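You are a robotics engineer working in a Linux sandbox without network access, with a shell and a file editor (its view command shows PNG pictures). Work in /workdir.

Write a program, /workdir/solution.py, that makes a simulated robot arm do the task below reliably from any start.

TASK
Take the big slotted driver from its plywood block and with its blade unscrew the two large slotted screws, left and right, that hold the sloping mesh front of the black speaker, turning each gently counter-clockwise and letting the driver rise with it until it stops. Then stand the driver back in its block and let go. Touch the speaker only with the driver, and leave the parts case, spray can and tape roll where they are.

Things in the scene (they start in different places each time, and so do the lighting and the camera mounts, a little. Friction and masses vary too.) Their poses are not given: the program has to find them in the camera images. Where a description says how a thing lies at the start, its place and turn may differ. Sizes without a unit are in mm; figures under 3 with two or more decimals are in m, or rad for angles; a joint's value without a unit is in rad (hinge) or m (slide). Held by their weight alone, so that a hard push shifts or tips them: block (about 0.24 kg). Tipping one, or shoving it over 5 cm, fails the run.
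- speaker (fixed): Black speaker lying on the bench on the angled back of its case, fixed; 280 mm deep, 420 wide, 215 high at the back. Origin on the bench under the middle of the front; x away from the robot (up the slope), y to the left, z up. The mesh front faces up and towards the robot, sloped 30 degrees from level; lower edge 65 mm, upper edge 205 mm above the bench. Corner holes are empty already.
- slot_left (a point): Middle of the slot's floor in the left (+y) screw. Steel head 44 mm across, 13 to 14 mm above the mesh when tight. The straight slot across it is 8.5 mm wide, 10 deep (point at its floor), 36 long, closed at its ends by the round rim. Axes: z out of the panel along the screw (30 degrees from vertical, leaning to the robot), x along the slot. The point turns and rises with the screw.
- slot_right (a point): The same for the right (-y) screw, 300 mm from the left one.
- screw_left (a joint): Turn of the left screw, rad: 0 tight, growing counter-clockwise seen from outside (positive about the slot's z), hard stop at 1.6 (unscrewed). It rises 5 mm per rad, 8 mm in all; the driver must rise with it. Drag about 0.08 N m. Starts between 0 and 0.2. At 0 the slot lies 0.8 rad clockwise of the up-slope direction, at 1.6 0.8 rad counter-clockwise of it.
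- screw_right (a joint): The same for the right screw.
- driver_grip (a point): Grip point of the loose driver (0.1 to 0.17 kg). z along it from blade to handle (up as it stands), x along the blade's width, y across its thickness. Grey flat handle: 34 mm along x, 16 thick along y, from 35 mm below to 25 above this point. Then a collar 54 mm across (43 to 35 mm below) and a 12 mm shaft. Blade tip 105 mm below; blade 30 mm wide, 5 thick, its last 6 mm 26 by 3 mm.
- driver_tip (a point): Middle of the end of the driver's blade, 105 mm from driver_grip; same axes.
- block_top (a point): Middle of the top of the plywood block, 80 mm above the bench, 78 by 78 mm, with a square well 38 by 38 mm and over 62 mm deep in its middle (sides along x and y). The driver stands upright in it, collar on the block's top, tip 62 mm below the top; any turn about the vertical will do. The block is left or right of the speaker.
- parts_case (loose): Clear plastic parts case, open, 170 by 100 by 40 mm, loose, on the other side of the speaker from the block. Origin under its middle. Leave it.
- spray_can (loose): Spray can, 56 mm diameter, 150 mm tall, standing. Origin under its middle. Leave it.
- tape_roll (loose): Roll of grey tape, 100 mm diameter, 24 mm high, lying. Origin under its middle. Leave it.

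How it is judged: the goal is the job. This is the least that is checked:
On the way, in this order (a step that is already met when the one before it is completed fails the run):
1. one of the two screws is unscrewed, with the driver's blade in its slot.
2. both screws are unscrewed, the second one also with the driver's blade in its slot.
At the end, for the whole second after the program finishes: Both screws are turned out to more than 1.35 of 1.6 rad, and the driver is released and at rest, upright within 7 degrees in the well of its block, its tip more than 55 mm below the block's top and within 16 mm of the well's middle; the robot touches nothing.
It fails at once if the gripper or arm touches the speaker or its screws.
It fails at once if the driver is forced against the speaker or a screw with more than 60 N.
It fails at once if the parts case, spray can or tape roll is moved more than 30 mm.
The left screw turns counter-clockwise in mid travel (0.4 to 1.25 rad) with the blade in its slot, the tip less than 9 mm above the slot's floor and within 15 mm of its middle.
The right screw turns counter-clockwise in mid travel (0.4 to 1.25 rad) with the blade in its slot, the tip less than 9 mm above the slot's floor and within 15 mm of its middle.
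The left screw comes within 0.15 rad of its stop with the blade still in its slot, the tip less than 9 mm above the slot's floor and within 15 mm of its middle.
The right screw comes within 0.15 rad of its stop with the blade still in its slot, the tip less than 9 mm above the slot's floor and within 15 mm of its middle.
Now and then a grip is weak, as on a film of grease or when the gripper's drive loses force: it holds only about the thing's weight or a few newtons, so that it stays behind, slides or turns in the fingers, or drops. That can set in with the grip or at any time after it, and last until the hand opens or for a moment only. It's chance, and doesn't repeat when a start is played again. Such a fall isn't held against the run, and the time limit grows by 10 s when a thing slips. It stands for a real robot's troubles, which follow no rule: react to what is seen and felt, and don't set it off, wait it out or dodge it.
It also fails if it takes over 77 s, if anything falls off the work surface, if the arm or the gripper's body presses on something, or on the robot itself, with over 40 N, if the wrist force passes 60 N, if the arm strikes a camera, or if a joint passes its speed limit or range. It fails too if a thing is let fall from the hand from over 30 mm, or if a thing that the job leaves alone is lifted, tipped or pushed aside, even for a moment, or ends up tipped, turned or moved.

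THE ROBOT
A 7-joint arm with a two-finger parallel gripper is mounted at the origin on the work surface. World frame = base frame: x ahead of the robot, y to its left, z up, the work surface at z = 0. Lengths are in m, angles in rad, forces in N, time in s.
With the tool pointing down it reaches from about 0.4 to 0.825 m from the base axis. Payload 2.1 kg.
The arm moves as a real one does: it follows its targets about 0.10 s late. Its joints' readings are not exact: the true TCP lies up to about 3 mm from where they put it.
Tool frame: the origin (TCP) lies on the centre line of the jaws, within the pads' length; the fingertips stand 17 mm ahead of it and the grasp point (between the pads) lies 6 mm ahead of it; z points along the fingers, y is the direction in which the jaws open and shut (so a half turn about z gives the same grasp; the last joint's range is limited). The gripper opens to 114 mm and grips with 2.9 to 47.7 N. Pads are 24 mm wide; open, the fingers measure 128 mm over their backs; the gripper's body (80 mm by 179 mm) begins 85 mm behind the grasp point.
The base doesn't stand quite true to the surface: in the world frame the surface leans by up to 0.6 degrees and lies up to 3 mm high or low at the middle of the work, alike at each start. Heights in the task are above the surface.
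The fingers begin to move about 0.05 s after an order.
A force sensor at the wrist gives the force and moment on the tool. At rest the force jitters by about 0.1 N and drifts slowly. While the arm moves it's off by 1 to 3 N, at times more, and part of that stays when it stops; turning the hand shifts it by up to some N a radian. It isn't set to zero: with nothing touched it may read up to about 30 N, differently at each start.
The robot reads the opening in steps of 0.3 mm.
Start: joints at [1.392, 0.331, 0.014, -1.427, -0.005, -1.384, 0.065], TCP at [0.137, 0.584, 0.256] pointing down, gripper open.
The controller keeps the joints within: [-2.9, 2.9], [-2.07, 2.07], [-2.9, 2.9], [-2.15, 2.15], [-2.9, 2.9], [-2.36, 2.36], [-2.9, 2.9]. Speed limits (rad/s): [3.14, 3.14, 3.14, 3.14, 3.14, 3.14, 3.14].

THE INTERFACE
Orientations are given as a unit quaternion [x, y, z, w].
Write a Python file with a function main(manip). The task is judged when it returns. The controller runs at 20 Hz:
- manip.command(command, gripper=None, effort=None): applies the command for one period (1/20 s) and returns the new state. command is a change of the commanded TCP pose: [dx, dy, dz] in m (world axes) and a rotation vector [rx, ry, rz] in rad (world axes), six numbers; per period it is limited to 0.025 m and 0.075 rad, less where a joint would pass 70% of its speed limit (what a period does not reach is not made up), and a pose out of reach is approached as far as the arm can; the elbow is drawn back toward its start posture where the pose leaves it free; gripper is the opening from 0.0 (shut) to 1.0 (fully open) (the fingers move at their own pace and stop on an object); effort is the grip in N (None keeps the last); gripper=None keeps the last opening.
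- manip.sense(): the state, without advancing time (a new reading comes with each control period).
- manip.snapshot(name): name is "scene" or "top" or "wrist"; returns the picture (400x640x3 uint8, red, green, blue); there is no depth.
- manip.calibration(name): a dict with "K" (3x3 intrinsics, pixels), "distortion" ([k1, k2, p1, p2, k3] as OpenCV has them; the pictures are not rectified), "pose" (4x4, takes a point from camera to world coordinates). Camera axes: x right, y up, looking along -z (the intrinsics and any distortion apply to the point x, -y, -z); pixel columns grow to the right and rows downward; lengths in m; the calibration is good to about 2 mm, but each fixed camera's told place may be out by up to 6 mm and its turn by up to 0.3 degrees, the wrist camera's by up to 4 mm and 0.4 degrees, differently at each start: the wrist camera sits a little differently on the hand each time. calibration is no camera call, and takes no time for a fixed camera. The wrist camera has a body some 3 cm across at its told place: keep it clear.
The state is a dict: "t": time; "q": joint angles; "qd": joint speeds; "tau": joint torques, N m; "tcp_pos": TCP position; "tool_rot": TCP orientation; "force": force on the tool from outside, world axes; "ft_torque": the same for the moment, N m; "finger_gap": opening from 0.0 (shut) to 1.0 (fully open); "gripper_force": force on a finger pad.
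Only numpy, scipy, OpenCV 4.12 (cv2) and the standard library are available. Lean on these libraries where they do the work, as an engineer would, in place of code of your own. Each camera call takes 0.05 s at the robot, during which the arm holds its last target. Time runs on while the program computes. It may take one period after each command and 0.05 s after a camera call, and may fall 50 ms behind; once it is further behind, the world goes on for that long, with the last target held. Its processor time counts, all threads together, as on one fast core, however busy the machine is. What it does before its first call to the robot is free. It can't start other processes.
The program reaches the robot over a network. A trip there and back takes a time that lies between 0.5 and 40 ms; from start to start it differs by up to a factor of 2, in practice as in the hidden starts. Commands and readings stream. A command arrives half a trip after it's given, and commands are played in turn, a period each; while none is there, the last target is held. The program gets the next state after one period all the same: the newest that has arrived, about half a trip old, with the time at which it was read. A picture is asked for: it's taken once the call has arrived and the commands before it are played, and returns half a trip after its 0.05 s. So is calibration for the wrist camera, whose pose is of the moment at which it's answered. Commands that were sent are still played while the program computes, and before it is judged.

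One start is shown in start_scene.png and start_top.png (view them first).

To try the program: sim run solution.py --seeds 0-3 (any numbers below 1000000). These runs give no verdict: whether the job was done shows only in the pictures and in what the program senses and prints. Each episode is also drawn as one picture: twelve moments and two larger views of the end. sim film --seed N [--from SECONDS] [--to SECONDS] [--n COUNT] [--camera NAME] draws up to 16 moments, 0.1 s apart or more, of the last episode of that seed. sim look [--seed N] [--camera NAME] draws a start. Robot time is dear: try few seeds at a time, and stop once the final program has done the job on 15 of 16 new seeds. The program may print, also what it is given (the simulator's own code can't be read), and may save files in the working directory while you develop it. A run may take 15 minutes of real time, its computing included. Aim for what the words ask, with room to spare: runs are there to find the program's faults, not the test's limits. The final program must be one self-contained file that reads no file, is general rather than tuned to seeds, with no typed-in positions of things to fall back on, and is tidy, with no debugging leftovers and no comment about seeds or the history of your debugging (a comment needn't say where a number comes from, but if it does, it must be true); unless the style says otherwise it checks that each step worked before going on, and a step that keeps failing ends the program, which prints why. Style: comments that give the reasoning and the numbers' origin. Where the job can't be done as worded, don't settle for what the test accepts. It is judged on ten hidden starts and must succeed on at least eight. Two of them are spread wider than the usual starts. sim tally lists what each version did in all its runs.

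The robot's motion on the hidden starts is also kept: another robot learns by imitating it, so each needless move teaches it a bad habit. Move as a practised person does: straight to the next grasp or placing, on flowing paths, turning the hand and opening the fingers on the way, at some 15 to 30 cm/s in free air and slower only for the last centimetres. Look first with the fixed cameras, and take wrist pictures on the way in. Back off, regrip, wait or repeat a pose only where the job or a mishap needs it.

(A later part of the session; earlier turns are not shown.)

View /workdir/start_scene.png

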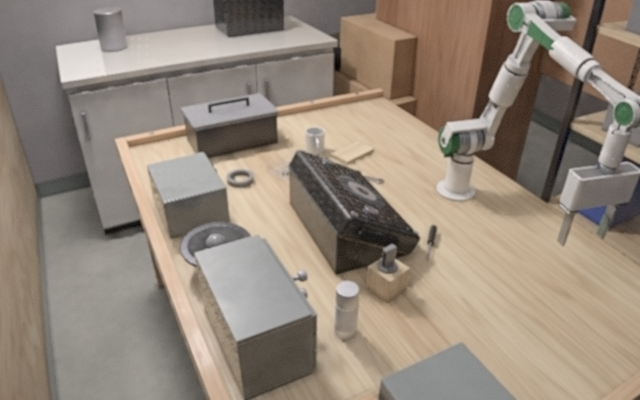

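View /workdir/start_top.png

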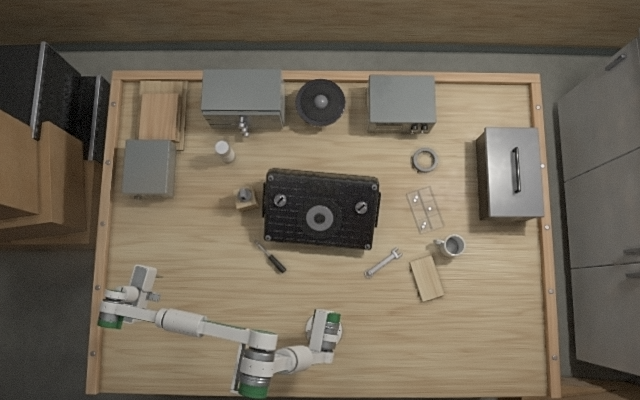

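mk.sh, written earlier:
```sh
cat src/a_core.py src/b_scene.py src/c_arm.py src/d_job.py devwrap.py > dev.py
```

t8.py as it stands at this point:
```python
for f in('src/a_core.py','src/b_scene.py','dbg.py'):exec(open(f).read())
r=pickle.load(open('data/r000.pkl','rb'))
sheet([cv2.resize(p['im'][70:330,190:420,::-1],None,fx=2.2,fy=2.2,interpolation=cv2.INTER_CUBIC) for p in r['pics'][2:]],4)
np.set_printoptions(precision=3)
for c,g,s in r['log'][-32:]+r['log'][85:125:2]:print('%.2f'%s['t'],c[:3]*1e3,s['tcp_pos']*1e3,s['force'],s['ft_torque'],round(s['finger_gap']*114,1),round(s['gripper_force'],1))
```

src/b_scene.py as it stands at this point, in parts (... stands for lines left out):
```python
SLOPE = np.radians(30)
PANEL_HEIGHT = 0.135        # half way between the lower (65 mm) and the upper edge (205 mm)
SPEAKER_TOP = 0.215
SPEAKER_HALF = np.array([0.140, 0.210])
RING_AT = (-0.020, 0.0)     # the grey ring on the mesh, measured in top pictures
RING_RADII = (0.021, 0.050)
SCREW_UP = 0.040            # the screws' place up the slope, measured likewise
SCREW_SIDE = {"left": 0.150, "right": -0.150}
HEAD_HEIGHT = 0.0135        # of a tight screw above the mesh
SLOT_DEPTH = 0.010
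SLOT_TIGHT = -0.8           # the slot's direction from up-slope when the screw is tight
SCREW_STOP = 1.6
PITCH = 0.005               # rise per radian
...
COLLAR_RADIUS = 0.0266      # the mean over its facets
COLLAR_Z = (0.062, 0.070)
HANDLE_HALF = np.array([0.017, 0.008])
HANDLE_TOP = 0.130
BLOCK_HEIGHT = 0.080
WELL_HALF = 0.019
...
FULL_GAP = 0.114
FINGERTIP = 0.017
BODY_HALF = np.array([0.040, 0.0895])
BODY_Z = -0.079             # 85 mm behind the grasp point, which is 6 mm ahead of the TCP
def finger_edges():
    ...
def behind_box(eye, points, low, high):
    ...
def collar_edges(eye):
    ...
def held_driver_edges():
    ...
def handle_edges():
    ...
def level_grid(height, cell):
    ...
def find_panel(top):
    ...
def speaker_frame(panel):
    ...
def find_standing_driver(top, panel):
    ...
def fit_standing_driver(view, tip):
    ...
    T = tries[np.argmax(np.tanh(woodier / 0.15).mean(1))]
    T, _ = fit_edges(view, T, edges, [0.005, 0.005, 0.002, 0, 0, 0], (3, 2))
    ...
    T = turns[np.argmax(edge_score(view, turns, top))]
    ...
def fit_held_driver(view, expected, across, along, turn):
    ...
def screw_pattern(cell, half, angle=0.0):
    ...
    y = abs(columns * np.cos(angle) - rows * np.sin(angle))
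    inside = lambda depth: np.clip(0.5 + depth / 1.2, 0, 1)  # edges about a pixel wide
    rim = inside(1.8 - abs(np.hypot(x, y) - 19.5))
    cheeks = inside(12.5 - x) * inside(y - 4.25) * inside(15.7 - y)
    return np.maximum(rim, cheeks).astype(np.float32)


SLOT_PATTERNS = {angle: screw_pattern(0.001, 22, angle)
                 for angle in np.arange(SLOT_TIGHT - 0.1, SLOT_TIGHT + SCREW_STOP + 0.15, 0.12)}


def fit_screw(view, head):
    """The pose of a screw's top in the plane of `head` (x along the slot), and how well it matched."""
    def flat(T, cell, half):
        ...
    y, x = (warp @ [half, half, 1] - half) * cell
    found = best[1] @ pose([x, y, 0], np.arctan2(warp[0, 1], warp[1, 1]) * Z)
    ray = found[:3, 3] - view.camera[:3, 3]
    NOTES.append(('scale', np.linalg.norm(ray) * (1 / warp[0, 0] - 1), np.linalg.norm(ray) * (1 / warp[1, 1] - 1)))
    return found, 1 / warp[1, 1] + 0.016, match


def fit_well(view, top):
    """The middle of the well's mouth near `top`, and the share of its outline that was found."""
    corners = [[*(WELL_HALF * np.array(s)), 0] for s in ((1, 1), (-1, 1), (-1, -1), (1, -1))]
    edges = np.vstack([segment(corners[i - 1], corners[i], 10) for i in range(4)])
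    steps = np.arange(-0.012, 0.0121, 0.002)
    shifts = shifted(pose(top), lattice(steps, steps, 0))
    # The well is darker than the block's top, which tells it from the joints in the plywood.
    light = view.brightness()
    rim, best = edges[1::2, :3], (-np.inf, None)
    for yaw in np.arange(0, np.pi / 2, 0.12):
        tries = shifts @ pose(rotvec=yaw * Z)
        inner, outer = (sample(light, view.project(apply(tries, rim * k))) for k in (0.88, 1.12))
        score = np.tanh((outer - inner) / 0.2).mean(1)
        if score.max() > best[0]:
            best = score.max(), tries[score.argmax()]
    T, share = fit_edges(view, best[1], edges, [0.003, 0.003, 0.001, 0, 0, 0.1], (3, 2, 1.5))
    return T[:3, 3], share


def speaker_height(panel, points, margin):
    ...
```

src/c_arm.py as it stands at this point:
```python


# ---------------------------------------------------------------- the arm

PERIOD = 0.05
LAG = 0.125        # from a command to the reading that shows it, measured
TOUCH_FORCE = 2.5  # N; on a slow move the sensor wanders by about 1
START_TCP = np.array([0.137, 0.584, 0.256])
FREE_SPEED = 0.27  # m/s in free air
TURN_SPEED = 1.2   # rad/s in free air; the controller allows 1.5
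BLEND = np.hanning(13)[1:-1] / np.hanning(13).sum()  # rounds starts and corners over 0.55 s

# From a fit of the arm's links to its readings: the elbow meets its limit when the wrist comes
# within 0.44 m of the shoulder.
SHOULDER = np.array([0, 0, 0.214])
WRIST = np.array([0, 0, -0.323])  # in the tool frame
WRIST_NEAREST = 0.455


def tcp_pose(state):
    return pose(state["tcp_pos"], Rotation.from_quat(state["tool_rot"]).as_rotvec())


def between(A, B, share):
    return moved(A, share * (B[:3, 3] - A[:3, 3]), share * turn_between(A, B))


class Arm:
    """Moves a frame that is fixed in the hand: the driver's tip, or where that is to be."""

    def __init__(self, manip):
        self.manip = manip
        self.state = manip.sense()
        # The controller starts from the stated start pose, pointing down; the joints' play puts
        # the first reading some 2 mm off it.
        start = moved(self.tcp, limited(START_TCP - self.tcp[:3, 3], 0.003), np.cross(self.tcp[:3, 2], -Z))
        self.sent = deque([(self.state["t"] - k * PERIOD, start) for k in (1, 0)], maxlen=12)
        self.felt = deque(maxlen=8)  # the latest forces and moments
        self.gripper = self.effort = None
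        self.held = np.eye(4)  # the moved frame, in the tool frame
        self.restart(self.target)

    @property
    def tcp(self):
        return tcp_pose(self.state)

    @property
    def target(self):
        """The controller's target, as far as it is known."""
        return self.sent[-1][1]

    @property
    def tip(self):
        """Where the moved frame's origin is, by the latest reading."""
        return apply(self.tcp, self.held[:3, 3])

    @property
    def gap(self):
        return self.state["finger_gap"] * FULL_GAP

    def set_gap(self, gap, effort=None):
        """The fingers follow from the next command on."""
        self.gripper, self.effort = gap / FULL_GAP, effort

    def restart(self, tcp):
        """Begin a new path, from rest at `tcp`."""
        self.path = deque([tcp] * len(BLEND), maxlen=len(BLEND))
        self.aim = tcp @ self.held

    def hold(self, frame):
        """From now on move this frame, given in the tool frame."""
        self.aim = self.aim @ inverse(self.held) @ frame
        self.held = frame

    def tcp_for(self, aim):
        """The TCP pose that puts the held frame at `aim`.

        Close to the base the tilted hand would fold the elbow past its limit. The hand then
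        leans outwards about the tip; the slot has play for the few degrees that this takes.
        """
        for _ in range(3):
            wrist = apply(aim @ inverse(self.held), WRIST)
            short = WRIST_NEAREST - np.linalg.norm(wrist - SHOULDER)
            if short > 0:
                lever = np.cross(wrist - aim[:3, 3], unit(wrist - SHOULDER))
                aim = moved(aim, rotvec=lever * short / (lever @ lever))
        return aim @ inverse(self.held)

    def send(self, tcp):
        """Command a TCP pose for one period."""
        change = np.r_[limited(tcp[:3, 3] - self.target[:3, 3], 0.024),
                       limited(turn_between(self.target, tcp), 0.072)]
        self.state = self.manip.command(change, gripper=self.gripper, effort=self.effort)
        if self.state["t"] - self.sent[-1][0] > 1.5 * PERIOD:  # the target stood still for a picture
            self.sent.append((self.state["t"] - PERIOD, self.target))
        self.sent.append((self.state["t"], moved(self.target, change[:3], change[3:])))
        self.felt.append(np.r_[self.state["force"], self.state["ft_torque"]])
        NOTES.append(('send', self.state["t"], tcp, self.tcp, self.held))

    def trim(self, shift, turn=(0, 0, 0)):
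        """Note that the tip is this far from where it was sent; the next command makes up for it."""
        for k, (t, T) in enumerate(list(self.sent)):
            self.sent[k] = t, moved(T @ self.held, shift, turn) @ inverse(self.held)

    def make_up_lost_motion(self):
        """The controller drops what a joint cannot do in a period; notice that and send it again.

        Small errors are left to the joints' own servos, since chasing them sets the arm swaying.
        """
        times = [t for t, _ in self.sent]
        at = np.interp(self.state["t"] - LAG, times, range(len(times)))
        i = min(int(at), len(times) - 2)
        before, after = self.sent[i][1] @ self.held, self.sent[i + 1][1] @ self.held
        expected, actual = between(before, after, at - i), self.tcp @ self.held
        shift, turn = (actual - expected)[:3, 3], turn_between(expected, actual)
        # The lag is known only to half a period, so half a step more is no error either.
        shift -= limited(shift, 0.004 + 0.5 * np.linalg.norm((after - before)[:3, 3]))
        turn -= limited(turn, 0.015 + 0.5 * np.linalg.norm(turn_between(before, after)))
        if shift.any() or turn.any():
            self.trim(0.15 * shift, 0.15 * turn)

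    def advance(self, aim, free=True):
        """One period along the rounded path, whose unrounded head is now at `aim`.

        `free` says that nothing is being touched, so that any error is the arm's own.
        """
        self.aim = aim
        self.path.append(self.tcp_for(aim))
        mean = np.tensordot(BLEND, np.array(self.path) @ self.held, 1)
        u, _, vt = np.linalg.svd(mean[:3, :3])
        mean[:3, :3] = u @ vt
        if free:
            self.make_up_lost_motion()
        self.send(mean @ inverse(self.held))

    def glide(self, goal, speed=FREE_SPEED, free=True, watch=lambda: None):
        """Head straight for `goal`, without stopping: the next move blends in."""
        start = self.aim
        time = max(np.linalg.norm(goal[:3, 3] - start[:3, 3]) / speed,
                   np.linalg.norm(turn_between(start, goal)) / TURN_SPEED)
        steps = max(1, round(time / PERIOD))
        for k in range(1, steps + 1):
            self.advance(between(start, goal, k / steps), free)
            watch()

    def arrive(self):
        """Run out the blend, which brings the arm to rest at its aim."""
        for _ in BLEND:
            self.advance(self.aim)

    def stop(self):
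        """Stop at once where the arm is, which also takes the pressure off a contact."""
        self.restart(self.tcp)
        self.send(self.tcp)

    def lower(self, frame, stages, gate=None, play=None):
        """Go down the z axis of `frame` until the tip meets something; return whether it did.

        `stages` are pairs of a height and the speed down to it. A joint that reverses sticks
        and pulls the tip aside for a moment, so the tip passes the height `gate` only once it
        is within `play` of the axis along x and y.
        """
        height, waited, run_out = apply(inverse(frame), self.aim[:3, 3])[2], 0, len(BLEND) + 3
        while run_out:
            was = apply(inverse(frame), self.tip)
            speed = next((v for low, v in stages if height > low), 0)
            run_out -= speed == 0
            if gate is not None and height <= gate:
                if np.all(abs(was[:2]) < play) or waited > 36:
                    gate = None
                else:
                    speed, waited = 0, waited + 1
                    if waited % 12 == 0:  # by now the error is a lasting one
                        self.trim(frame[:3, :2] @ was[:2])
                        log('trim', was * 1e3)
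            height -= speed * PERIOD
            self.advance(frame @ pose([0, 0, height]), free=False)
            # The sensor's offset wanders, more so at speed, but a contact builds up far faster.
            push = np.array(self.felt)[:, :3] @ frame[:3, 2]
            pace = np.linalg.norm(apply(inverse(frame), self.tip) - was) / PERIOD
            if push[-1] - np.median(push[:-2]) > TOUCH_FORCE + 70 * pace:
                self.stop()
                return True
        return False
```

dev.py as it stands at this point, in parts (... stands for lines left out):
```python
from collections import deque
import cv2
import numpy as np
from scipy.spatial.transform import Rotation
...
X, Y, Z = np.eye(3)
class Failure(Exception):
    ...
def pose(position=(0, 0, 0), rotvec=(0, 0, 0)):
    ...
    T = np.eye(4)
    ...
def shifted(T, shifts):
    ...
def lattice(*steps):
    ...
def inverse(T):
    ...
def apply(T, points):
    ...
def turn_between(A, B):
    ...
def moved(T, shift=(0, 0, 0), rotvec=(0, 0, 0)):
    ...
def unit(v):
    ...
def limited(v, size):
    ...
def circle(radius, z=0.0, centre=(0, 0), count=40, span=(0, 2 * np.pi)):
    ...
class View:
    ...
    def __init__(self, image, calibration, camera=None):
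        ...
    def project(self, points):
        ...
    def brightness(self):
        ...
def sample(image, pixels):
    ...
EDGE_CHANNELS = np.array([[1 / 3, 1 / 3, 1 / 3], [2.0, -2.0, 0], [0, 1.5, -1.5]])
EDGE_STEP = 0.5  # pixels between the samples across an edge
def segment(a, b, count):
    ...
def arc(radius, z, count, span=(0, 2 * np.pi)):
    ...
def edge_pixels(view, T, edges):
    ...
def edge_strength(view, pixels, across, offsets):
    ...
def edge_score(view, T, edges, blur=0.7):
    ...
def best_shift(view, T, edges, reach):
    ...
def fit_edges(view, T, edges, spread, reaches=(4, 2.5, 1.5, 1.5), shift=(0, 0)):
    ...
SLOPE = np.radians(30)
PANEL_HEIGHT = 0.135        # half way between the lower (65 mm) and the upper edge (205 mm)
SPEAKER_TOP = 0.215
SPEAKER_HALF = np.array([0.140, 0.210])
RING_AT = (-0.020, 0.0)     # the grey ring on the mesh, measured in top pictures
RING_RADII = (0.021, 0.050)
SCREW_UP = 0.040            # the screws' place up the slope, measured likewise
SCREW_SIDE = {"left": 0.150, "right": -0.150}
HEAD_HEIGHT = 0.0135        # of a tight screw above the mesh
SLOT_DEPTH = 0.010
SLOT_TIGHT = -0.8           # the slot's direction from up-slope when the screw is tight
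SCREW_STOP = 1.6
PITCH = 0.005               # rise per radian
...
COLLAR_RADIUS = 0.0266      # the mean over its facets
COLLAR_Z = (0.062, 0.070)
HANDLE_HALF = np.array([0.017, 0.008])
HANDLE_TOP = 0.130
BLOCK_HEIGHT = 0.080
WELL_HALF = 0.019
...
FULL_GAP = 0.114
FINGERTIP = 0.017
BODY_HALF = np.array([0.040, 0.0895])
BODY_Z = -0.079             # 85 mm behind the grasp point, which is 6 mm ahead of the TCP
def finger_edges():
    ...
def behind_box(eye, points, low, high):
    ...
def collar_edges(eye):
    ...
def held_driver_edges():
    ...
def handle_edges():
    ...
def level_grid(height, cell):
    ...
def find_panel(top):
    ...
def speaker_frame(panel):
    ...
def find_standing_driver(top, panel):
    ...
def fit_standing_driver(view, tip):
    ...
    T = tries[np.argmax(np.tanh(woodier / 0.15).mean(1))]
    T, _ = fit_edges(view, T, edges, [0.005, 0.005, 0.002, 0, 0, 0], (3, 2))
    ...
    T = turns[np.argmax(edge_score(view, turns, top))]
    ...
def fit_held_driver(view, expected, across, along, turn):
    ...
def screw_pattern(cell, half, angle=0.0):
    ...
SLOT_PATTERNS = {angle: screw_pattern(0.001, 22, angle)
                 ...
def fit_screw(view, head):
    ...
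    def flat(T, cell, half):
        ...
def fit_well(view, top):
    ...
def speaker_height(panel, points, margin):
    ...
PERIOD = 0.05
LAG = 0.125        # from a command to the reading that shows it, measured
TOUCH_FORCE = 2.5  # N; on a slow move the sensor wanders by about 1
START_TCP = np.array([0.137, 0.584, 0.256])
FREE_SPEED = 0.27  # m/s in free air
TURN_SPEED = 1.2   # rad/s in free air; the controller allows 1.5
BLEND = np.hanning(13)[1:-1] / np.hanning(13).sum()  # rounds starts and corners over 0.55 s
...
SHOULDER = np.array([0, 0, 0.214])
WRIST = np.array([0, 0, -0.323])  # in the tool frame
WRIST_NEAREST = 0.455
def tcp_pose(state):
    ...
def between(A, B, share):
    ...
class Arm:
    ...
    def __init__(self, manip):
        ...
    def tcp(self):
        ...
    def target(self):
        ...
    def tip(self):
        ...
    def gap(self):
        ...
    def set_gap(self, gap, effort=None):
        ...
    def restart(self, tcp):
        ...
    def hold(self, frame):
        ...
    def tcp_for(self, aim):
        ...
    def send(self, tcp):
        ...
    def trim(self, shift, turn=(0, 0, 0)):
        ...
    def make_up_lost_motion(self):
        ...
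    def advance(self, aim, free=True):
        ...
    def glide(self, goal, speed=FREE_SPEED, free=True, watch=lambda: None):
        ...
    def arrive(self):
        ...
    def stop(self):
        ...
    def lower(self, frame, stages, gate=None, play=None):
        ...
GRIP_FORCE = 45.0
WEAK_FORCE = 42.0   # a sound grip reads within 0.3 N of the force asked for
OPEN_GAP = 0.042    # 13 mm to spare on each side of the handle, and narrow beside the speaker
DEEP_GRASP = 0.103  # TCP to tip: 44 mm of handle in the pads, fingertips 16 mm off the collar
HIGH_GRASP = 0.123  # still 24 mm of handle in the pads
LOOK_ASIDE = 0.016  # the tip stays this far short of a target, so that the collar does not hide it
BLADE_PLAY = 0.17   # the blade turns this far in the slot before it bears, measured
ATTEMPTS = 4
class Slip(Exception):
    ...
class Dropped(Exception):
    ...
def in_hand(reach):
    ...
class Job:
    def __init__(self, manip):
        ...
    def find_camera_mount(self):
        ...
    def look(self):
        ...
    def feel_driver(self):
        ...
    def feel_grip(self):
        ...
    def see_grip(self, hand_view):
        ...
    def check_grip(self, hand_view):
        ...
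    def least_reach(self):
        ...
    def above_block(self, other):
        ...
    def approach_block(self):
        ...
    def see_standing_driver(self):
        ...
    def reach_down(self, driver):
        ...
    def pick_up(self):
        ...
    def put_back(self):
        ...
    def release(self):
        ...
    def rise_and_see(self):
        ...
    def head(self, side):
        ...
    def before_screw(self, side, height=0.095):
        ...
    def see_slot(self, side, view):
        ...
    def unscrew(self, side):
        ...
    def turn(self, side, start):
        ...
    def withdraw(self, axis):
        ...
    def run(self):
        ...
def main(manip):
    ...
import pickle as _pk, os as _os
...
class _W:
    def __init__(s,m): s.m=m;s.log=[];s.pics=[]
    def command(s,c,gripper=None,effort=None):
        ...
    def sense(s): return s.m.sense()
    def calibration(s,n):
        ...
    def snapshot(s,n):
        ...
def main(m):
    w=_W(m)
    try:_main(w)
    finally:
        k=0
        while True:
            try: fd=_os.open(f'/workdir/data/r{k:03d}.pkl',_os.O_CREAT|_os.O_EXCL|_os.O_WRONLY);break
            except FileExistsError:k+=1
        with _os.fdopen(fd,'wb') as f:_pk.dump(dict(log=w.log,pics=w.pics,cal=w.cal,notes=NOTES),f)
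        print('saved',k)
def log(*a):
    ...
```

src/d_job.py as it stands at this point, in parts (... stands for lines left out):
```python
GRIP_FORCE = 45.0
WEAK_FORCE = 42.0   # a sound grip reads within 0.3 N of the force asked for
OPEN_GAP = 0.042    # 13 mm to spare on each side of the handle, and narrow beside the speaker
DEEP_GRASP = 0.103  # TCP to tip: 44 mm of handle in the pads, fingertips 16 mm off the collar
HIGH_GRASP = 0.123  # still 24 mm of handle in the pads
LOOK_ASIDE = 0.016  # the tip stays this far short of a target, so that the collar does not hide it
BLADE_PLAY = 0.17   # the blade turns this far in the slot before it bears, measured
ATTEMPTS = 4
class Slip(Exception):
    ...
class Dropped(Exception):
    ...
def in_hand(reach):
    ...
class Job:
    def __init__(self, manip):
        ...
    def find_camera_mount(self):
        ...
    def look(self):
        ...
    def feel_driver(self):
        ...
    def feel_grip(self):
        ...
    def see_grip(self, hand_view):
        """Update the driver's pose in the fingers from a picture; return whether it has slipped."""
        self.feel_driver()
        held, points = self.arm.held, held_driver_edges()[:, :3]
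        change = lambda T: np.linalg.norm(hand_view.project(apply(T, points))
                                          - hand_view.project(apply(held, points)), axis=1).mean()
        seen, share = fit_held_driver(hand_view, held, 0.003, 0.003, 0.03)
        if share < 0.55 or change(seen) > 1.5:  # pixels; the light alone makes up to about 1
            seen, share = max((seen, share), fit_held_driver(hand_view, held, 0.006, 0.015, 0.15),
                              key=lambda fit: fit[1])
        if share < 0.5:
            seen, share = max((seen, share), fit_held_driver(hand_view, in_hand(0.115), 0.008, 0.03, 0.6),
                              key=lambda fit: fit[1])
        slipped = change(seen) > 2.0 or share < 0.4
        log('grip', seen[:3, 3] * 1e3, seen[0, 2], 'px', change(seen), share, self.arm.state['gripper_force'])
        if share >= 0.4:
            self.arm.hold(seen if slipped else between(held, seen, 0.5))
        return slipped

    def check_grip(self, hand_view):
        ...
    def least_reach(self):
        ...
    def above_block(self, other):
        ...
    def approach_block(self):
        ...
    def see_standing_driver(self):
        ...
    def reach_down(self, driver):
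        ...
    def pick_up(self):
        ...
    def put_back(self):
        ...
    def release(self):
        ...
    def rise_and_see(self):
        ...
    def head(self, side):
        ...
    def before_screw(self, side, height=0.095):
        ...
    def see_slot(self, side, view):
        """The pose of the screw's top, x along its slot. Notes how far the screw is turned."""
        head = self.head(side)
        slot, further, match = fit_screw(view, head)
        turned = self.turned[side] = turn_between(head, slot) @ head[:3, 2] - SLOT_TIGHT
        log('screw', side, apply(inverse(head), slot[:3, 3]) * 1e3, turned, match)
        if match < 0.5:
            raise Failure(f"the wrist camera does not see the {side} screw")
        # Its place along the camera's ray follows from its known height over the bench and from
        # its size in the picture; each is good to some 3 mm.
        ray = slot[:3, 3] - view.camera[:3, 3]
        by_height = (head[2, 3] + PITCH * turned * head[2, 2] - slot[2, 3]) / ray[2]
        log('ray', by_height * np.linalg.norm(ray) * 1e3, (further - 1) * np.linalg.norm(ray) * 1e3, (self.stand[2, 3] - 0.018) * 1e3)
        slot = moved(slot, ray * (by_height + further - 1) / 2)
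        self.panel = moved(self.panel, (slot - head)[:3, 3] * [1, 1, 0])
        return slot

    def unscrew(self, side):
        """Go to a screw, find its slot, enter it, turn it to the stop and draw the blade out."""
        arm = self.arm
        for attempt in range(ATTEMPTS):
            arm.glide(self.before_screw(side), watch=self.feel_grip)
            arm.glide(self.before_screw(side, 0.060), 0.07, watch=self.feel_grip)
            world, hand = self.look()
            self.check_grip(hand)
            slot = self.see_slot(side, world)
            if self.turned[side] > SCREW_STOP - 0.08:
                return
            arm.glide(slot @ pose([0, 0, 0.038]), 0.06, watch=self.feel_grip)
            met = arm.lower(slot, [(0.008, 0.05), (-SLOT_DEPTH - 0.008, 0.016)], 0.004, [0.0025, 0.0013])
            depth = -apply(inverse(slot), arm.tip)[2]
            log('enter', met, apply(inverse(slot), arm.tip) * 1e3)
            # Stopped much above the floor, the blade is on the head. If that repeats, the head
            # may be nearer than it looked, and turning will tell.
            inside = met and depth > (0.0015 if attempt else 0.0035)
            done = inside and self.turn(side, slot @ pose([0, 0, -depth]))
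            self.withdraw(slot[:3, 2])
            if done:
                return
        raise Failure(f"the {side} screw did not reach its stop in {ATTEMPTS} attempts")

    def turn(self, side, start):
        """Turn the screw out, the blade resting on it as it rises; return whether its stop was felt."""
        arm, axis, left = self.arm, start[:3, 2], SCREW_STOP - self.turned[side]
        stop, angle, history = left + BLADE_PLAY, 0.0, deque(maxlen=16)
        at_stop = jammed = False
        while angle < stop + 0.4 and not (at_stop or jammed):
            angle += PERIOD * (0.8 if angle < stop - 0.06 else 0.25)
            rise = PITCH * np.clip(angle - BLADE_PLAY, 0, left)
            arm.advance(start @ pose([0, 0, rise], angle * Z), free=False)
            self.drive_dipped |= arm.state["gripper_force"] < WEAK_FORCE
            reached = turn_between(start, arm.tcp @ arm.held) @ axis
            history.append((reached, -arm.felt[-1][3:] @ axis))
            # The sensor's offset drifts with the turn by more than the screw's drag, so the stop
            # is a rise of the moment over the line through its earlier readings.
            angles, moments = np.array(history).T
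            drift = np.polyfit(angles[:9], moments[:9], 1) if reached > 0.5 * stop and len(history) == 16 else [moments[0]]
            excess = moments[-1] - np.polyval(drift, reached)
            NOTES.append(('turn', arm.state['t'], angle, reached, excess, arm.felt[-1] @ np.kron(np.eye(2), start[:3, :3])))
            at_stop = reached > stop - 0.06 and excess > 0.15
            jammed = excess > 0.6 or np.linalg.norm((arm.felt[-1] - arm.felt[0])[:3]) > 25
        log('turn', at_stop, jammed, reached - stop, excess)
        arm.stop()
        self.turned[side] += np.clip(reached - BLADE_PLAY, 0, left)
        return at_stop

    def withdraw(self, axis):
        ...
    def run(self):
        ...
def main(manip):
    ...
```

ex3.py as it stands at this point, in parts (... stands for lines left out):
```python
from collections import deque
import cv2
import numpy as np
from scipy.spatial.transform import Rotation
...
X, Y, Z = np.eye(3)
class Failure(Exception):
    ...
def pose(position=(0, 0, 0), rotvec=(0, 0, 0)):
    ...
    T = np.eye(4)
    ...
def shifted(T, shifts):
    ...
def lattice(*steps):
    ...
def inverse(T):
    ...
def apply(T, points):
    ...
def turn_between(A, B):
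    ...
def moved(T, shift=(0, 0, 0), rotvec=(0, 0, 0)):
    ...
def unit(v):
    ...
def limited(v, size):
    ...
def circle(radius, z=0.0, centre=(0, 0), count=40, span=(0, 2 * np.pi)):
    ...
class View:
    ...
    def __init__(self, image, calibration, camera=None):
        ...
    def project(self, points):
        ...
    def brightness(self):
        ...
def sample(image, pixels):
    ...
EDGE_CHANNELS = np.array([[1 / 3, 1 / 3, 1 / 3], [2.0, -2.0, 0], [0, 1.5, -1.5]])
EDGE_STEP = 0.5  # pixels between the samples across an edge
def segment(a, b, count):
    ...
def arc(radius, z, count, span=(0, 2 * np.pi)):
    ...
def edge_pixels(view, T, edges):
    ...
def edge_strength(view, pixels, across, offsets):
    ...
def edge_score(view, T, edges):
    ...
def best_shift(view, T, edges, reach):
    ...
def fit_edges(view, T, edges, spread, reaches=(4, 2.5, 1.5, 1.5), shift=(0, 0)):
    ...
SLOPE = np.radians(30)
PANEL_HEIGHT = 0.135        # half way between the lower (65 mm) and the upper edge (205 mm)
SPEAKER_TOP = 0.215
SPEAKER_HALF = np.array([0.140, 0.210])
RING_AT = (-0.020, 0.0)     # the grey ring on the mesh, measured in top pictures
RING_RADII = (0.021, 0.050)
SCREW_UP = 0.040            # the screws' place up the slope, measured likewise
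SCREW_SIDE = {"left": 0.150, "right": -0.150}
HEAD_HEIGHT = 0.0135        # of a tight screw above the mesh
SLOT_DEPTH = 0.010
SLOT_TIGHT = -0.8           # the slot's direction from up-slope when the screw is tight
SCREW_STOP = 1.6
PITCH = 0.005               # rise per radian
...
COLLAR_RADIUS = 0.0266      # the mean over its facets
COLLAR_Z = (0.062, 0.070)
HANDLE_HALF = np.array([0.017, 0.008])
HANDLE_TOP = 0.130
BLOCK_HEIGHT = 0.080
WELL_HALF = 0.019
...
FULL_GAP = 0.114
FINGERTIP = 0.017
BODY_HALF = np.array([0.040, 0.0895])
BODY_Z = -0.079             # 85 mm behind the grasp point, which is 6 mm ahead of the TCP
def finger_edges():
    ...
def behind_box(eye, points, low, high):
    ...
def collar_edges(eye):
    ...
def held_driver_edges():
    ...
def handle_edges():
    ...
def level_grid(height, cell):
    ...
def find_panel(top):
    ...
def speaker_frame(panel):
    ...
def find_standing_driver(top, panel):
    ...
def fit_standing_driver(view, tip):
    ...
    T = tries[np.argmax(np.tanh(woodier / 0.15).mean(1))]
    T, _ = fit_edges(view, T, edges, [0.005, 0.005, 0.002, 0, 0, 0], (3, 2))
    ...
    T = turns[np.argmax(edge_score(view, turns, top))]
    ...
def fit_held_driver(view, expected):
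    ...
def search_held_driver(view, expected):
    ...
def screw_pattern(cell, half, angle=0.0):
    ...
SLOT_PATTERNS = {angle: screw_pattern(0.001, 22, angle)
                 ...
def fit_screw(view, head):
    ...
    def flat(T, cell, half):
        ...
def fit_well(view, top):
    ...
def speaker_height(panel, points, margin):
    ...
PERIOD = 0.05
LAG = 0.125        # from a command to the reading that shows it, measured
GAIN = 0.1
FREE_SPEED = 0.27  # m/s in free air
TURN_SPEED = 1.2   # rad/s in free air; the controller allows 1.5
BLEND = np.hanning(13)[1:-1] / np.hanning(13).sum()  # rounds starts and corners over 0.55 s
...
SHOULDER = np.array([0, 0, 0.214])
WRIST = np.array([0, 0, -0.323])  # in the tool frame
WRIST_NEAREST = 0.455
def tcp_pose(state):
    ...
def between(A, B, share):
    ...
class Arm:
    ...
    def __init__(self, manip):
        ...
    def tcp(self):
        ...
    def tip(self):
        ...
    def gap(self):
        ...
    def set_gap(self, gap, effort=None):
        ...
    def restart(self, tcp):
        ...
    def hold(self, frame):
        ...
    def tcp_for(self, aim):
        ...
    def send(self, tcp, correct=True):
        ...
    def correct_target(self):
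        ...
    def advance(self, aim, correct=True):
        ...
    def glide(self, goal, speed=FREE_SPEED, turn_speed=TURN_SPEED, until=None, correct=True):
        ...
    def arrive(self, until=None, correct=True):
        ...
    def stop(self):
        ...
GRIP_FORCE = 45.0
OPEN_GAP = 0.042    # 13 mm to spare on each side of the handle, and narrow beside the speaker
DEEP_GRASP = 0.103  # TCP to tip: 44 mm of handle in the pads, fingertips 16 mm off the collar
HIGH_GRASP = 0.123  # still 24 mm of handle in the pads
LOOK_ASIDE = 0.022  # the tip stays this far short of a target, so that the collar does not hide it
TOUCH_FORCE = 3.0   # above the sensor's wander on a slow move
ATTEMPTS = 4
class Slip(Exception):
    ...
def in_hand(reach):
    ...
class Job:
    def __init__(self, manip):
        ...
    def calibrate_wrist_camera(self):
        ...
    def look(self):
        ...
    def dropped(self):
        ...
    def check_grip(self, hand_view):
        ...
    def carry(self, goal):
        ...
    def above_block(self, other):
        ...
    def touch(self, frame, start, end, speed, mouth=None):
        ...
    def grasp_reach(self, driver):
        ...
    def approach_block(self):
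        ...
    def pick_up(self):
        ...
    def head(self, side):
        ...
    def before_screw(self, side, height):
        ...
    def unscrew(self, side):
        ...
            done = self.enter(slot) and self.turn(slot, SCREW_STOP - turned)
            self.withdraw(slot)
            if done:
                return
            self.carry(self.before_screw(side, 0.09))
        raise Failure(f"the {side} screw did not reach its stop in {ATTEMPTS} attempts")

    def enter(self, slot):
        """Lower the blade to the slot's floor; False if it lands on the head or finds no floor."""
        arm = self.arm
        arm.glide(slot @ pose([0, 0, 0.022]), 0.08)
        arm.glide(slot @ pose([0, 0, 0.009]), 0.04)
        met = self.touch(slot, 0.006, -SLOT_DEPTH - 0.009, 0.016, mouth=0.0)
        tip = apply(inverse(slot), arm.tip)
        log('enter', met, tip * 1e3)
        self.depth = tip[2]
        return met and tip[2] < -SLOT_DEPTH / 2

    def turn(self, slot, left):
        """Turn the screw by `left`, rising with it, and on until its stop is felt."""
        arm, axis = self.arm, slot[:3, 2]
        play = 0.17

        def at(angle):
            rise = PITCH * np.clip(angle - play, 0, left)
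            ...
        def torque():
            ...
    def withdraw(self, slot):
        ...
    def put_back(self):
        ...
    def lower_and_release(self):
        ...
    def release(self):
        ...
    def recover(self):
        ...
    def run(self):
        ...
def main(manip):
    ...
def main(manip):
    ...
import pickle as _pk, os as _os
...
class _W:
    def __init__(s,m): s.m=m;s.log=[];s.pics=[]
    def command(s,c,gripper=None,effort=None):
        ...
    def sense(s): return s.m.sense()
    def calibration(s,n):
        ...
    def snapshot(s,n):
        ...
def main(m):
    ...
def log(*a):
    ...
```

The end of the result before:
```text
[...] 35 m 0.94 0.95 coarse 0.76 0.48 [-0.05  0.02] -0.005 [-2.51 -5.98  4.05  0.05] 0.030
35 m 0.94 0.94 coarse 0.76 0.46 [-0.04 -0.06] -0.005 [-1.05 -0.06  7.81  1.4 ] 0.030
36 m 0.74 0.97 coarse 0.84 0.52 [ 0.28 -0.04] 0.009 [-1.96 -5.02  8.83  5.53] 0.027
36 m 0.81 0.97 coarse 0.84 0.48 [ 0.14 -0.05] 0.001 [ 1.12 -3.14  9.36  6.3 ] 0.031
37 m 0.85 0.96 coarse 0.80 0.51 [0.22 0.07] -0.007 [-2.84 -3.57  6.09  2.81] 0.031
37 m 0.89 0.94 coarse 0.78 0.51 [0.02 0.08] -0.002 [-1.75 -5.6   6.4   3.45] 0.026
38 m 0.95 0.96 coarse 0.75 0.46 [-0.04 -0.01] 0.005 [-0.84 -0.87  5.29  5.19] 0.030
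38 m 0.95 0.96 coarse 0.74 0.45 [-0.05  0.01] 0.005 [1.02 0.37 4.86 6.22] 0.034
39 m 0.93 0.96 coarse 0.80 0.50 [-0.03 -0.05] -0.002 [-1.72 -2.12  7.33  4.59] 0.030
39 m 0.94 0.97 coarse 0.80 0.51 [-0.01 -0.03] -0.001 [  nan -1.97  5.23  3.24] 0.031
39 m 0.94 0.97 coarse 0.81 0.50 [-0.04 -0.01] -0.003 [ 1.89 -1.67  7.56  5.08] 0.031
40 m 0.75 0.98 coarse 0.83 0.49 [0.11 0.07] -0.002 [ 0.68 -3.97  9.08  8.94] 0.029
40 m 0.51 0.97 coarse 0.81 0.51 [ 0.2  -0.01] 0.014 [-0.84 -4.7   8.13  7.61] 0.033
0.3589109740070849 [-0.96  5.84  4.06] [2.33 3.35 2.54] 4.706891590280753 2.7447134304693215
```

```bash
cd /workdir; python3 - <<'E'
import re
def sub(f,a,b):
    s=open(f).read();assert s.count(a)==1,(f,a,s.count(a));open(f,'w').write(s.replace(a,b))
f='src/b_scene.py'
s=open(f).read();i=s.index('SLOT_PATTERNS =');j=s.index('def fit_well')
s=s[:i]+'''def inside_rim(cell, half):
    """The part of a pattern that is compared. The mesh round the head may be black or in glare."""
    return np.hypot(*np.mgrid[-half:half + 1, -half:half + 1]) * cell < 0.0205


def search_pattern(angle):
    """A coarse pattern whose corners are set to its mean, where they count for nothing."""
    pattern, inside = screw_pattern(0.001, 22, angle), inside_rim(0.001, 22)
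    return np.where(inside, pattern, pattern[inside].mean())


SLOT_PATTERNS = {angle: search_pattern(angle)
                 for angle in np.arange(SLOT_TIGHT - 0.1, SLOT_TIGHT + SCREW_STOP + 0.15, 0.12)}


def fit_screw(view, head):
    """Find a screw's top within 25 mm of `head`, in that frame's plane.

    Returns its pose with x along the slot, how many times further from the camera than that
    its size says it is, and the correlation with the pattern.
    """
    def flat(T, cell, half):
        x, y = np.mgrid[-half:half + 1, -half:half + 1] * cell
        return sample(view.rgb, view.project(apply(T, np.stack([x, y, 0 * x], -1)))) @ np.float32([1, 1, 1])

    search, best = np.sqrt(flat(head, 0.001, 47)), (-1, None)
    for angle, pattern in SLOT_PATTERNS.items():
        match = cv2.matchTemplate(search, pattern, cv2.TM_CCOEFF_NORMED)
        if match.max() > best[0]:
            at = np.array(np.unravel_index(match.argmax(), match.shape)) - 25
            best = match.max(), head @ pose([*at * 0.001, 0], angle * Z)
    cell, half = 0.0005, 46
    pattern, patch = screw_pattern(cell, half), flat(best[1], cell, half)
    patch = np.minimum(patch, np.percentile(patch[pattern > 0.9], 40))  # glints would pull the fit
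    try:
        match, warp = cv2.findTransformECC(
            pattern, patch, np.eye(2, 3, dtype=np.float32), cv2.MOTION_AFFINE,
            (cv2.TERM_CRITERIA_COUNT | cv2.TERM_CRITERIA_EPS, 10, 3e-4), np.uint8(inside_rim(cell, half)), 3)
    except cv2.error:  # it did not converge
        return best[1], 1.0, 0.0
    y, x = (warp @ [half, half, 1] - half) * cell
    found = best[1] @ pose([x, y, 0], np.arctan2(warp[0, 1], warp[1, 1]) * Z)
    NOTES.append(('scale',))
    # The fit makes the head 1.4 % too large, measured against where the blade met the slot's floor.
    return found, 1.014 / np.diag(warp).mean(), match


'''+s[j:]
open(f,'w').write(s)
f='src/c_arm.py'
sub(f,'''# From a fit of the arm's links to its readings: the elbow meets its limit when the wrist comes
# within 0.44 m of the shoulder.
SHOULDER = np.array([0, 0, 0.214])
WRIST = np.array([0, 0, -0.323])  # in the tool frame
WRIST_NEAREST = 0.455
''','''# From a fit of the arm's links to its readings.
SHOULDER = np.array([0, 0, 0.214])
WRIST = np.array([0, 0, -0.323])  # in the tool frame
ELBOW_RATE = 0.40                 # m of shoulder-to-wrist distance per rad, when it is folded
ELBOW_FOLDED = -2.09              # keeps 0.06 rad from the joint's limit
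''')
sub(f,'''        for _ in range(3):
            wrist = apply(aim @ inverse(self.held), WRIST)
            short = WRIST_NEAREST - np''','''        nearest = (np.linalg.norm(apply(self.tcp, WRIST) - SHOULDER)
                   - ELBOW_RATE * (self.state["q"][3] - ELBOW_FOLDED))
        for _ in range(3):
            wrist = apply(aim @ inverse(self.held), WRIST)
            short = nearest - np''')
E
sh mk.sh
cat > kin.py <<'E'
LK=np.array([[0,0,.2136],[0,.0664,0],[0,0,.475],[0,-.0674,0],[0,0,.4516],[0,-.036,0],[0,0,.3232],[0,0,0]])
AX=[Z,Y,Z,-Y,Z,-Y,Z];Q0=np.array([1.392,0.331,0.014,-1.427,-0.005,-1.384,0.065]);LIM=np.array([2.9,2.07,2.9,2.15,2.9,2.36,2.9])
def fk(q):
    T=pose(LK[0]);P=[];A=[]
    for i in range(7):
        P.append(T[:3,3]);A.append(T[:3,:3]@AX[i]);T=T@pose(rotvec=AX[i]*q[i])@pose(LK[i+1])
    T=T@pose(rotvec=np.pi*Z);A=np.array(A)
    return T,np.vstack([np.cross(A,T[:3,3]-np.array(P)).T,A.T])
E
cat > t25.py <<'E'
exec(open('dev.py').read());exec(open('dbg.py').read());exec(open('kin.py').read())
D=[]
for k in (29,31,33,35,39):
    r=pickle.load(open(f'data/r{k:03d}.pkl','rb'))
    for c,g,s in r['log'][::25]:
        T,J=fk(s['q']);n=np.linalg.svd(J)[2][-1];n*=np.sign(n[0]);D.append([k,s['t'],n@(Q0-s['q']),n@s['qd'],abs(T-tcp(s)).max(),np.linalg.norm(c[:3])*20,np.linalg.norm(c[3:])*20])
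np.set_printoptions(precision=3);print(np.array(D)[:55])
E
python3 t25.py
```

```text
[[29.     0.683  0.003  0.     0.     0.003  0.009]
 [29.     1.933  0.021 -0.076  0.     0.268  0.839]
 [29.     3.267  0.175 -0.116  0.     0.134  0.367]
 [29.     4.517  0.319 -0.034  0.     0.     0.   ]
 [29.     5.925  0.306 -0.068  0.     0.226  0.298]
 [29.     7.258  0.277 -0.053  0.     0.062  0.077]
 [29.     8.508  0.44  -0.015  0.     0.016  0.   ]
 [29.     9.758  0.498 -0.008  0.     0.001  0.109]
 [29.    11.008  0.498 -0.007  0.     0.004  0.8  ]
 [29.    12.258  0.502 -0.008  0.     0.     0.25 ]
 [29.    13.508  0.49   0.051  0.     0.218  1.222]
 [29.    14.758  0.318 -0.039  0.     0.069  0.014]
 [29.    16.083  0.456 -0.036  0.     0.045  0.   ]
 [29.    17.333  0.526 -0.017  0.     0.016  0.   ]
 [29.    18.583  0.552 -0.024  0.     0.004  0.8  ]
 [29.    19.833  0.6   -0.044  0.     0.002  0.479]
 [29.    21.083  0.733 -0.046  0.     0.115  0.184]
 [29.    22.333  0.844  0.096  0.     0.242  0.705]
 [29.    23.667  0.757  0.094  0.     0.071  0.004]
 [29.    24.917  0.694  0.089  0.     0.072  0.   ]
 [29.    26.167  0.646  0.041  0.     0.008  0.   ]
 [31.     0.5    0.003  0.     0.     0.003  0.004]
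 [31.     1.75   0.029 -0.053  0.     0.267  0.368]
 [31.     3.     0.195 -0.213  0.     0.267  0.368]
 [31.     4.25   0.094 -0.25   0.     0.231  0.318]
 [31.     5.575  0.328 -0.186  0.     0.118  0.066]
 [31.     6.9    0.554 -0.123  0.     0.079  0.02 ]
 [31.     8.225  1.032 -0.056  0.     0.266  0.691]
 [31.     9.55   1.051  0.087  0.     0.058  0.201]
 [31.    10.8    1.023  0.046  0.     0.015  0.   ]
 [31.    12.05   0.984  0.024  0.     0.001  0.694]
 [31.    13.3    0.98  -0.002  0.     0.004  0.8  ]
 [31.    14.55   0.978 -0.002  0.     0.016  0.143]
 [31.    15.8    1.095  0.131  0.     0.235  1.22 ]
 [31.    17.125  0.954  0.316  0.     0.059  0.114]
 [31.    18.375  0.883  0.211  0.     0.016  0.   ]
 [31.    19.625  0.736  0.129  0.     0.004  0.8  ]
 [31.    20.875  0.621  0.075  0.     0.004  0.794]
 [31.    22.125  0.558  0.04   0.     0.     0.25 ]
 [31.    23.375  0.522  0.034  0.     0.102  0.168]
 [31.    24.7    0.5    0.032  0.     0.023  1.189]
 [31.    25.95   0.502  0.069  0.     0.05   0.   ]
 [31.    27.2    0.514  0.049  0.     0.016  0.   ]
 [31.    28.45   0.485  0.031  0.     0.004  0.8  ]
 [31.    29.7    0.456  0.016  0.     0.004  0.725]
 [31.    30.95   0.442  0.002  0.     0.076  0.007]
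 [31.    32.2    0.45  -0.115  0.     0.27   0.629]
 [31.    33.525  0.277 -0.077  0.     0.092  0.007]
 [31.    34.775  0.52  -0.143  0.     0.037  0.   ]
 [31.    36.025  0.665 -0.092  0.     0.02   0.   ]
 [31.    37.275  0.832 -0.059  0.     0.125  0.003]
 [33.     0.383  0.003 -0.     0.     0.003  0.004]
 [33.     1.633  0.03  -0.054  0.     0.27   0.363]
 [33.     2.883  0.18  -0.207  0.     0.268  0.362]
 [33.     4.133  0.022 -0.232  0.     0.254  0.343]]
```

```bash
cd /workdir; cat > t25.py <<'E'
exec(open('dev.py').read());exec(open('dbg.py').read());exec(open('kin.py').read())
A=[];b=[]
for k in (29,30,31,33,35,36,38,39,40):
    r=pickle.load(open(f'data/r{k:03d}.pkl','rb'))
    for c,g,s in r['log'][20::5]:
        T,J=fk(s['q']);n=np.linalg.svd(J)[2][-1];A.append(n*(Q0-s['q']));b.append(n@s['qd'])
A=np.array(A);b=np.array(b);x=np.linalg.lstsq(A,b,rcond=None)[0];np.set_printoptions(precision=3);print(x,(A@x-b).std(),b.std())
E
python3 t25.py
```

```text
[0.018 0.615 0.588 0.619 0.248 1.689 0.041] 0.03963487735291763 0.1156759101919399
```

```bash
cd /workdir; python3 - <<'E'
def sub(f,a,b):
    s=open(f).read();assert s.count(a)==1,(f,a,s.count(a));open(f,'w').write(s.replace(a,b))
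f='src/c_arm.py'
sub(f,"waited > 36","waited > 45")
sub(f,"waited % 12 == 0","waited % 15 == 0")
f='src/d_job.py'
sub(f,'''            met = arm.lower(slot, [(0.008, 0.05), (-SLOT_DEPTH - 0.008, 0.016)], 0.004, [0.0025, 0.0013])
            depth = -apply(inverse(slot), arm.tip)[2]
            log('enter', met, apply(inverse(slot), arm.tip) * 1e3)
''','''            met, depth = self.enter(slot)
''')
sub(f,'''    def turn(self, side, start):''','''    def enter(self, slot):
        """Lower the blade into the slot; return whether it met something, and how deep."""
        arm, play = self.arm, np.array([0.0025, 0.0013])
        for _ in range(2):
            met = arm.lower(slot, [(0.008, 0.05), (-SLOT_DEPTH - 0.008, 0.016)], 0.006, play)
            tip = apply(inverse(slot), arm.tip)
            log('enter', met, tip * 1e3)
            # If the arm swayed and set the blade down beside the slot, it slides over and goes on.
            if not met or tip[2] < -0.006 or np.all(abs(tip[:2]) < play):
                break
        return met, -tip[2]

    def turn(self, side, start):''')
sub(f,"if share < 0.55 or change(seen) > 1.5:  # pixels; the light alone makes up to about 1","if share < 0.5 or change(seen) > 2.5:  # pixels; the light alone makes up to 2.4")
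sub(f,"change(seen) > 2.0 or","change(seen) > 3.0 or")
sub(f,"match < 0.5:","match < 0.7:")
E
sh mk.sh
cat > t26.py <<'E'
exec(open('dev.py').read());exec(open('dbg.py').read());exec(open('kin.py').read())
log=lambda *a:None
W=np.array([0,.6,.6,.6,.3,1.5,0])
class M:
    def __init__(s): s.q=Q0.copy();s.H=[s.q.copy()]*4;s.t=0;s.lost=0;s.tg=fk(s.q)[0]
    def sense(s):
        q=(s.H[-3]+s.H[-4])/2;T=fk(q)[0]
        return dict(t=s.t,q=q,qd=(s.H[-3]-s.H[-4])*20,tcp_pos=T[:3,3],tool_rot=Rotation.from_matrix(T[:3,:3]).as_quat(),force=np.zeros(3),ft_torque=np.zeros(3),finger_gap=.14,gripper_force=45)
    def command(s,c,gripper=None,effort=None):
        T,J=fk(s.q);G=moved(T,c[:3],c[3:]);n=np.linalg.svd(J)[2][-1];q=s.q+n*(n@(W*(Q0-s.q)))*.05
        for _ in range(3):
            T,J=fk(q);q=q+np.linalg.pinv(J)@np.r_[G[:3,3]-T[:3,3],turn_between(T,G)]
        d=q-s.q;s.q=s.q+d*min(1,.11/(abs(d).max()+1e-9));s.H.append(s.q);s.t+=.05;return s.sense()
def run(x,y,yaw,side,by=0):
    m=M();j=Job.__new__(Job);j.arm=a=Arm(m);j.panel=pose([x,y,.135],yaw*Z)@pose(rotvec=-SLOPE*Y);j.stand=pose([.47,side*.38,.018],by*Z);j.turned=dict.fromkeys(SCREW_SIDE,.1)
    j.approach_block();j.reach_down(j.stand);a.glide(j.stand,.08);a.arrive();a.glide(moved(j.stand,.07*Z),.13)
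    todo=['left','right'][::side];a.glide(j.above_block(j.before_screw(todo[0])));L=[]
    lean=lambda:L.append(np.degrees(np.arccos(-a.tcp[:3,2]@j.panel[:3,2]-1e-9)))
    for s in todo:
        a.glide(j.before_screw(s));a.glide(j.before_screw(s,.06),.07);slot=j.head(s)@pose(rotvec=-.7*Z);a.glide(slot@pose([0,0,.038]),.06);a.glide(slot@pose([0,0,-.01]),.03);lean();a.arrive()
        a.glide(slot@pose([0,0,-.002],1.7*Z),.003);lean();a.arrive();j.withdraw(slot[:3,2])
    a.glide(j.above_block(a.aim));a.glide(j.stand,.08);a.arrive()
    H=np.array(m.H);print(x,y,yaw,side,'q4 %.2f q7 %.2f %.2f'%(H[:,3].min(),H[:,6].min(),H[:,6].max()),'qd',abs(np.diff(H,axis=0)).max(0)*20,'lean',np.array(L).round())
for x in (.38,.42,.47,.52,.66):
    for yaw in(-.4,.4):
        for side in(1,-1):run(x,0,yaw,side,.5*np.sign(yaw)*side)
E
python3 t26.py
python3 - <<'E'
exec(open('/workdir/dev.py').read());exec(open('/workdir/dbg.py').read())
for k in range(29,41):
    r=pickle.load(open(f'data/r{k:03d}.pkl','rb'));p=find_panel(View(r['pics'][0]['im'],r['cal']['top']));print(k,p[:2,3],np.arctan2(p[1,0],p[0,0]).round(2))
E
```

```text
0.38 0 -0.4 1 q4 -2.14 q7 -0.57 2.18 qd [0.52 0.76 0.89 0.84 0.8  0.49 1.28] lean [ 1.  1. 15. 15.]
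0.38 0 -0.4 -1 q4 -2.14 q7 -1.26 1.95 qd [1.04 0.93 0.91 0.82 0.69 0.58 1.83] lean [19. 17.  7.  3.]
0.38 0 0.4 1 q4 -2.11 q7 -2.10 1.02 qd [0.58 1.06 0.87 1.1  0.43 0.62 1.5 ] lean [17. 16.  0.  0.]
0.38 0 0.4 -1 q4 -2.13 q7 -2.13 0.62 qd [0.75 0.76 0.58 0.81 0.39 0.49 1.65] lean [ 0.  0. 22. 19.]
0.42 0 -0.4 1 q4 -2.13 q7 -0.52 2.11 qd [0.46 0.68 0.83 0.76 0.8  0.49 1.27] lean [ 0.  0. 12. 12.]
0.42 0 -0.4 -1 q4 -2.14 q7 -1.26 1.97 qd [0.94 0.87 0.84 0.78 0.57 0.58 1.81] lean [15. 13.  2.  0.]
0.42 0 0.4 1 q4 -2.11 q7 -2.10 0.96 qd [0.53 1.02 0.76 1.06 0.51 0.63 1.53] lean [13. 12.  0.  0.]
0.42 0 0.4 -1 q4 -2.12 q7 -2.11 0.57 qd [0.75 0.71 0.56 0.79 0.43 0.49 1.64] lean [ 0.  0. 17. 15.]
0.47 0 -0.4 1 q4 -2.12 q7 -0.48 2.02 qd [0.39 0.58 0.74 0.65 0.78 0.5  1.21] lean [0. 0. 8. 7.]
0.47 0 -0.4 -1 q4 -2.13 q7 -1.26 1.97 qd [0.79 0.79 0.8  0.69 0.44 0.56 1.79] lean [10.  9.  0.  0.]
0.47 0 0.4 1 q4 -2.10 q7 -2.07 0.90 qd [0.47 0.97 0.61 0.93 0.57 0.57 1.53] lean [8. 7. 0. 0.]
0.47 0 0.4 -1 q4 -2.12 q7 -2.07 0.53 qd [0.75 0.66 0.54 0.75 0.45 0.49 1.66] lean [ 0.  0. 12.  9.]
0.52 0 -0.4 1 q4 -2.10 q7 -0.46 1.93 qd [0.36 0.45 0.62 0.52 0.69 0.5  1.09] lean [0. 0. 3. 3.]
0.52 0 -0.4 -1 q4 -2.12 q7 -1.26 1.93 qd [0.76 0.7  0.8  0.63 0.47 0.5  1.87] lean [6. 4. 0. 0.]
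0.52 0 0.4 1 q4 -2.10 q7 -2.03 0.84 qd [0.49 0.87 0.48 0.88 0.62 0.59 1.51] lean [3. 2. 0. 0.]
0.52 0 0.4 -1 q4 -2.11 q7 -2.02 0.51 qd [0.75 0.61 0.49 0.7  0.43 0.5  1.69] lean [0. 0. 6. 4.]
0.66 0 -0.4 1 q4 -1.91 q7 -0.52 1.71 qd [0.36 0.31 0.32 0.37 0.35 0.5  1.12] lean [0. 0. 0. 0.]
0.66 0 -0.4 -1 q4 -1.92 q7 -1.26 1.80 qd [0.76 0.45 0.55 0.48 0.7  0.52 2.19] lean [0. 0. 0. 0.]
0.66 0 0.4 1 q4 -1.88 q7 -1.86 0.55 qd [0.56 0.54 0.29 0.57 0.48 0.56 1.19] lean [0. 0. 0. 0.]
0.66 0 0.4 -1 q4 -1.91 q7 -1.85 0.47 qd [0.75 0.47 0.31 0.55 0.29 0.5  1.8 ] lean [0. 0. 0. 0.]
29 [ 0.55 -0.  ] -0.14
30 [ 0.55 -0.03] -0.02
31 [0.53 0.08] 0.05
32 [0.43 0.07] 0.16
33 [0.47 0.13] 0.11
34 [0.42 0.09] 0.17
35 [0.52 0.08] -0.04
36 [ 0.5  -0.06] 0.17
37 [0.45 0.07] 0.31
38 [ 0.54 -0.05] -0.14
39 [0.57 0.07] 0.13
40 [0.56 0.07] -0.08
```

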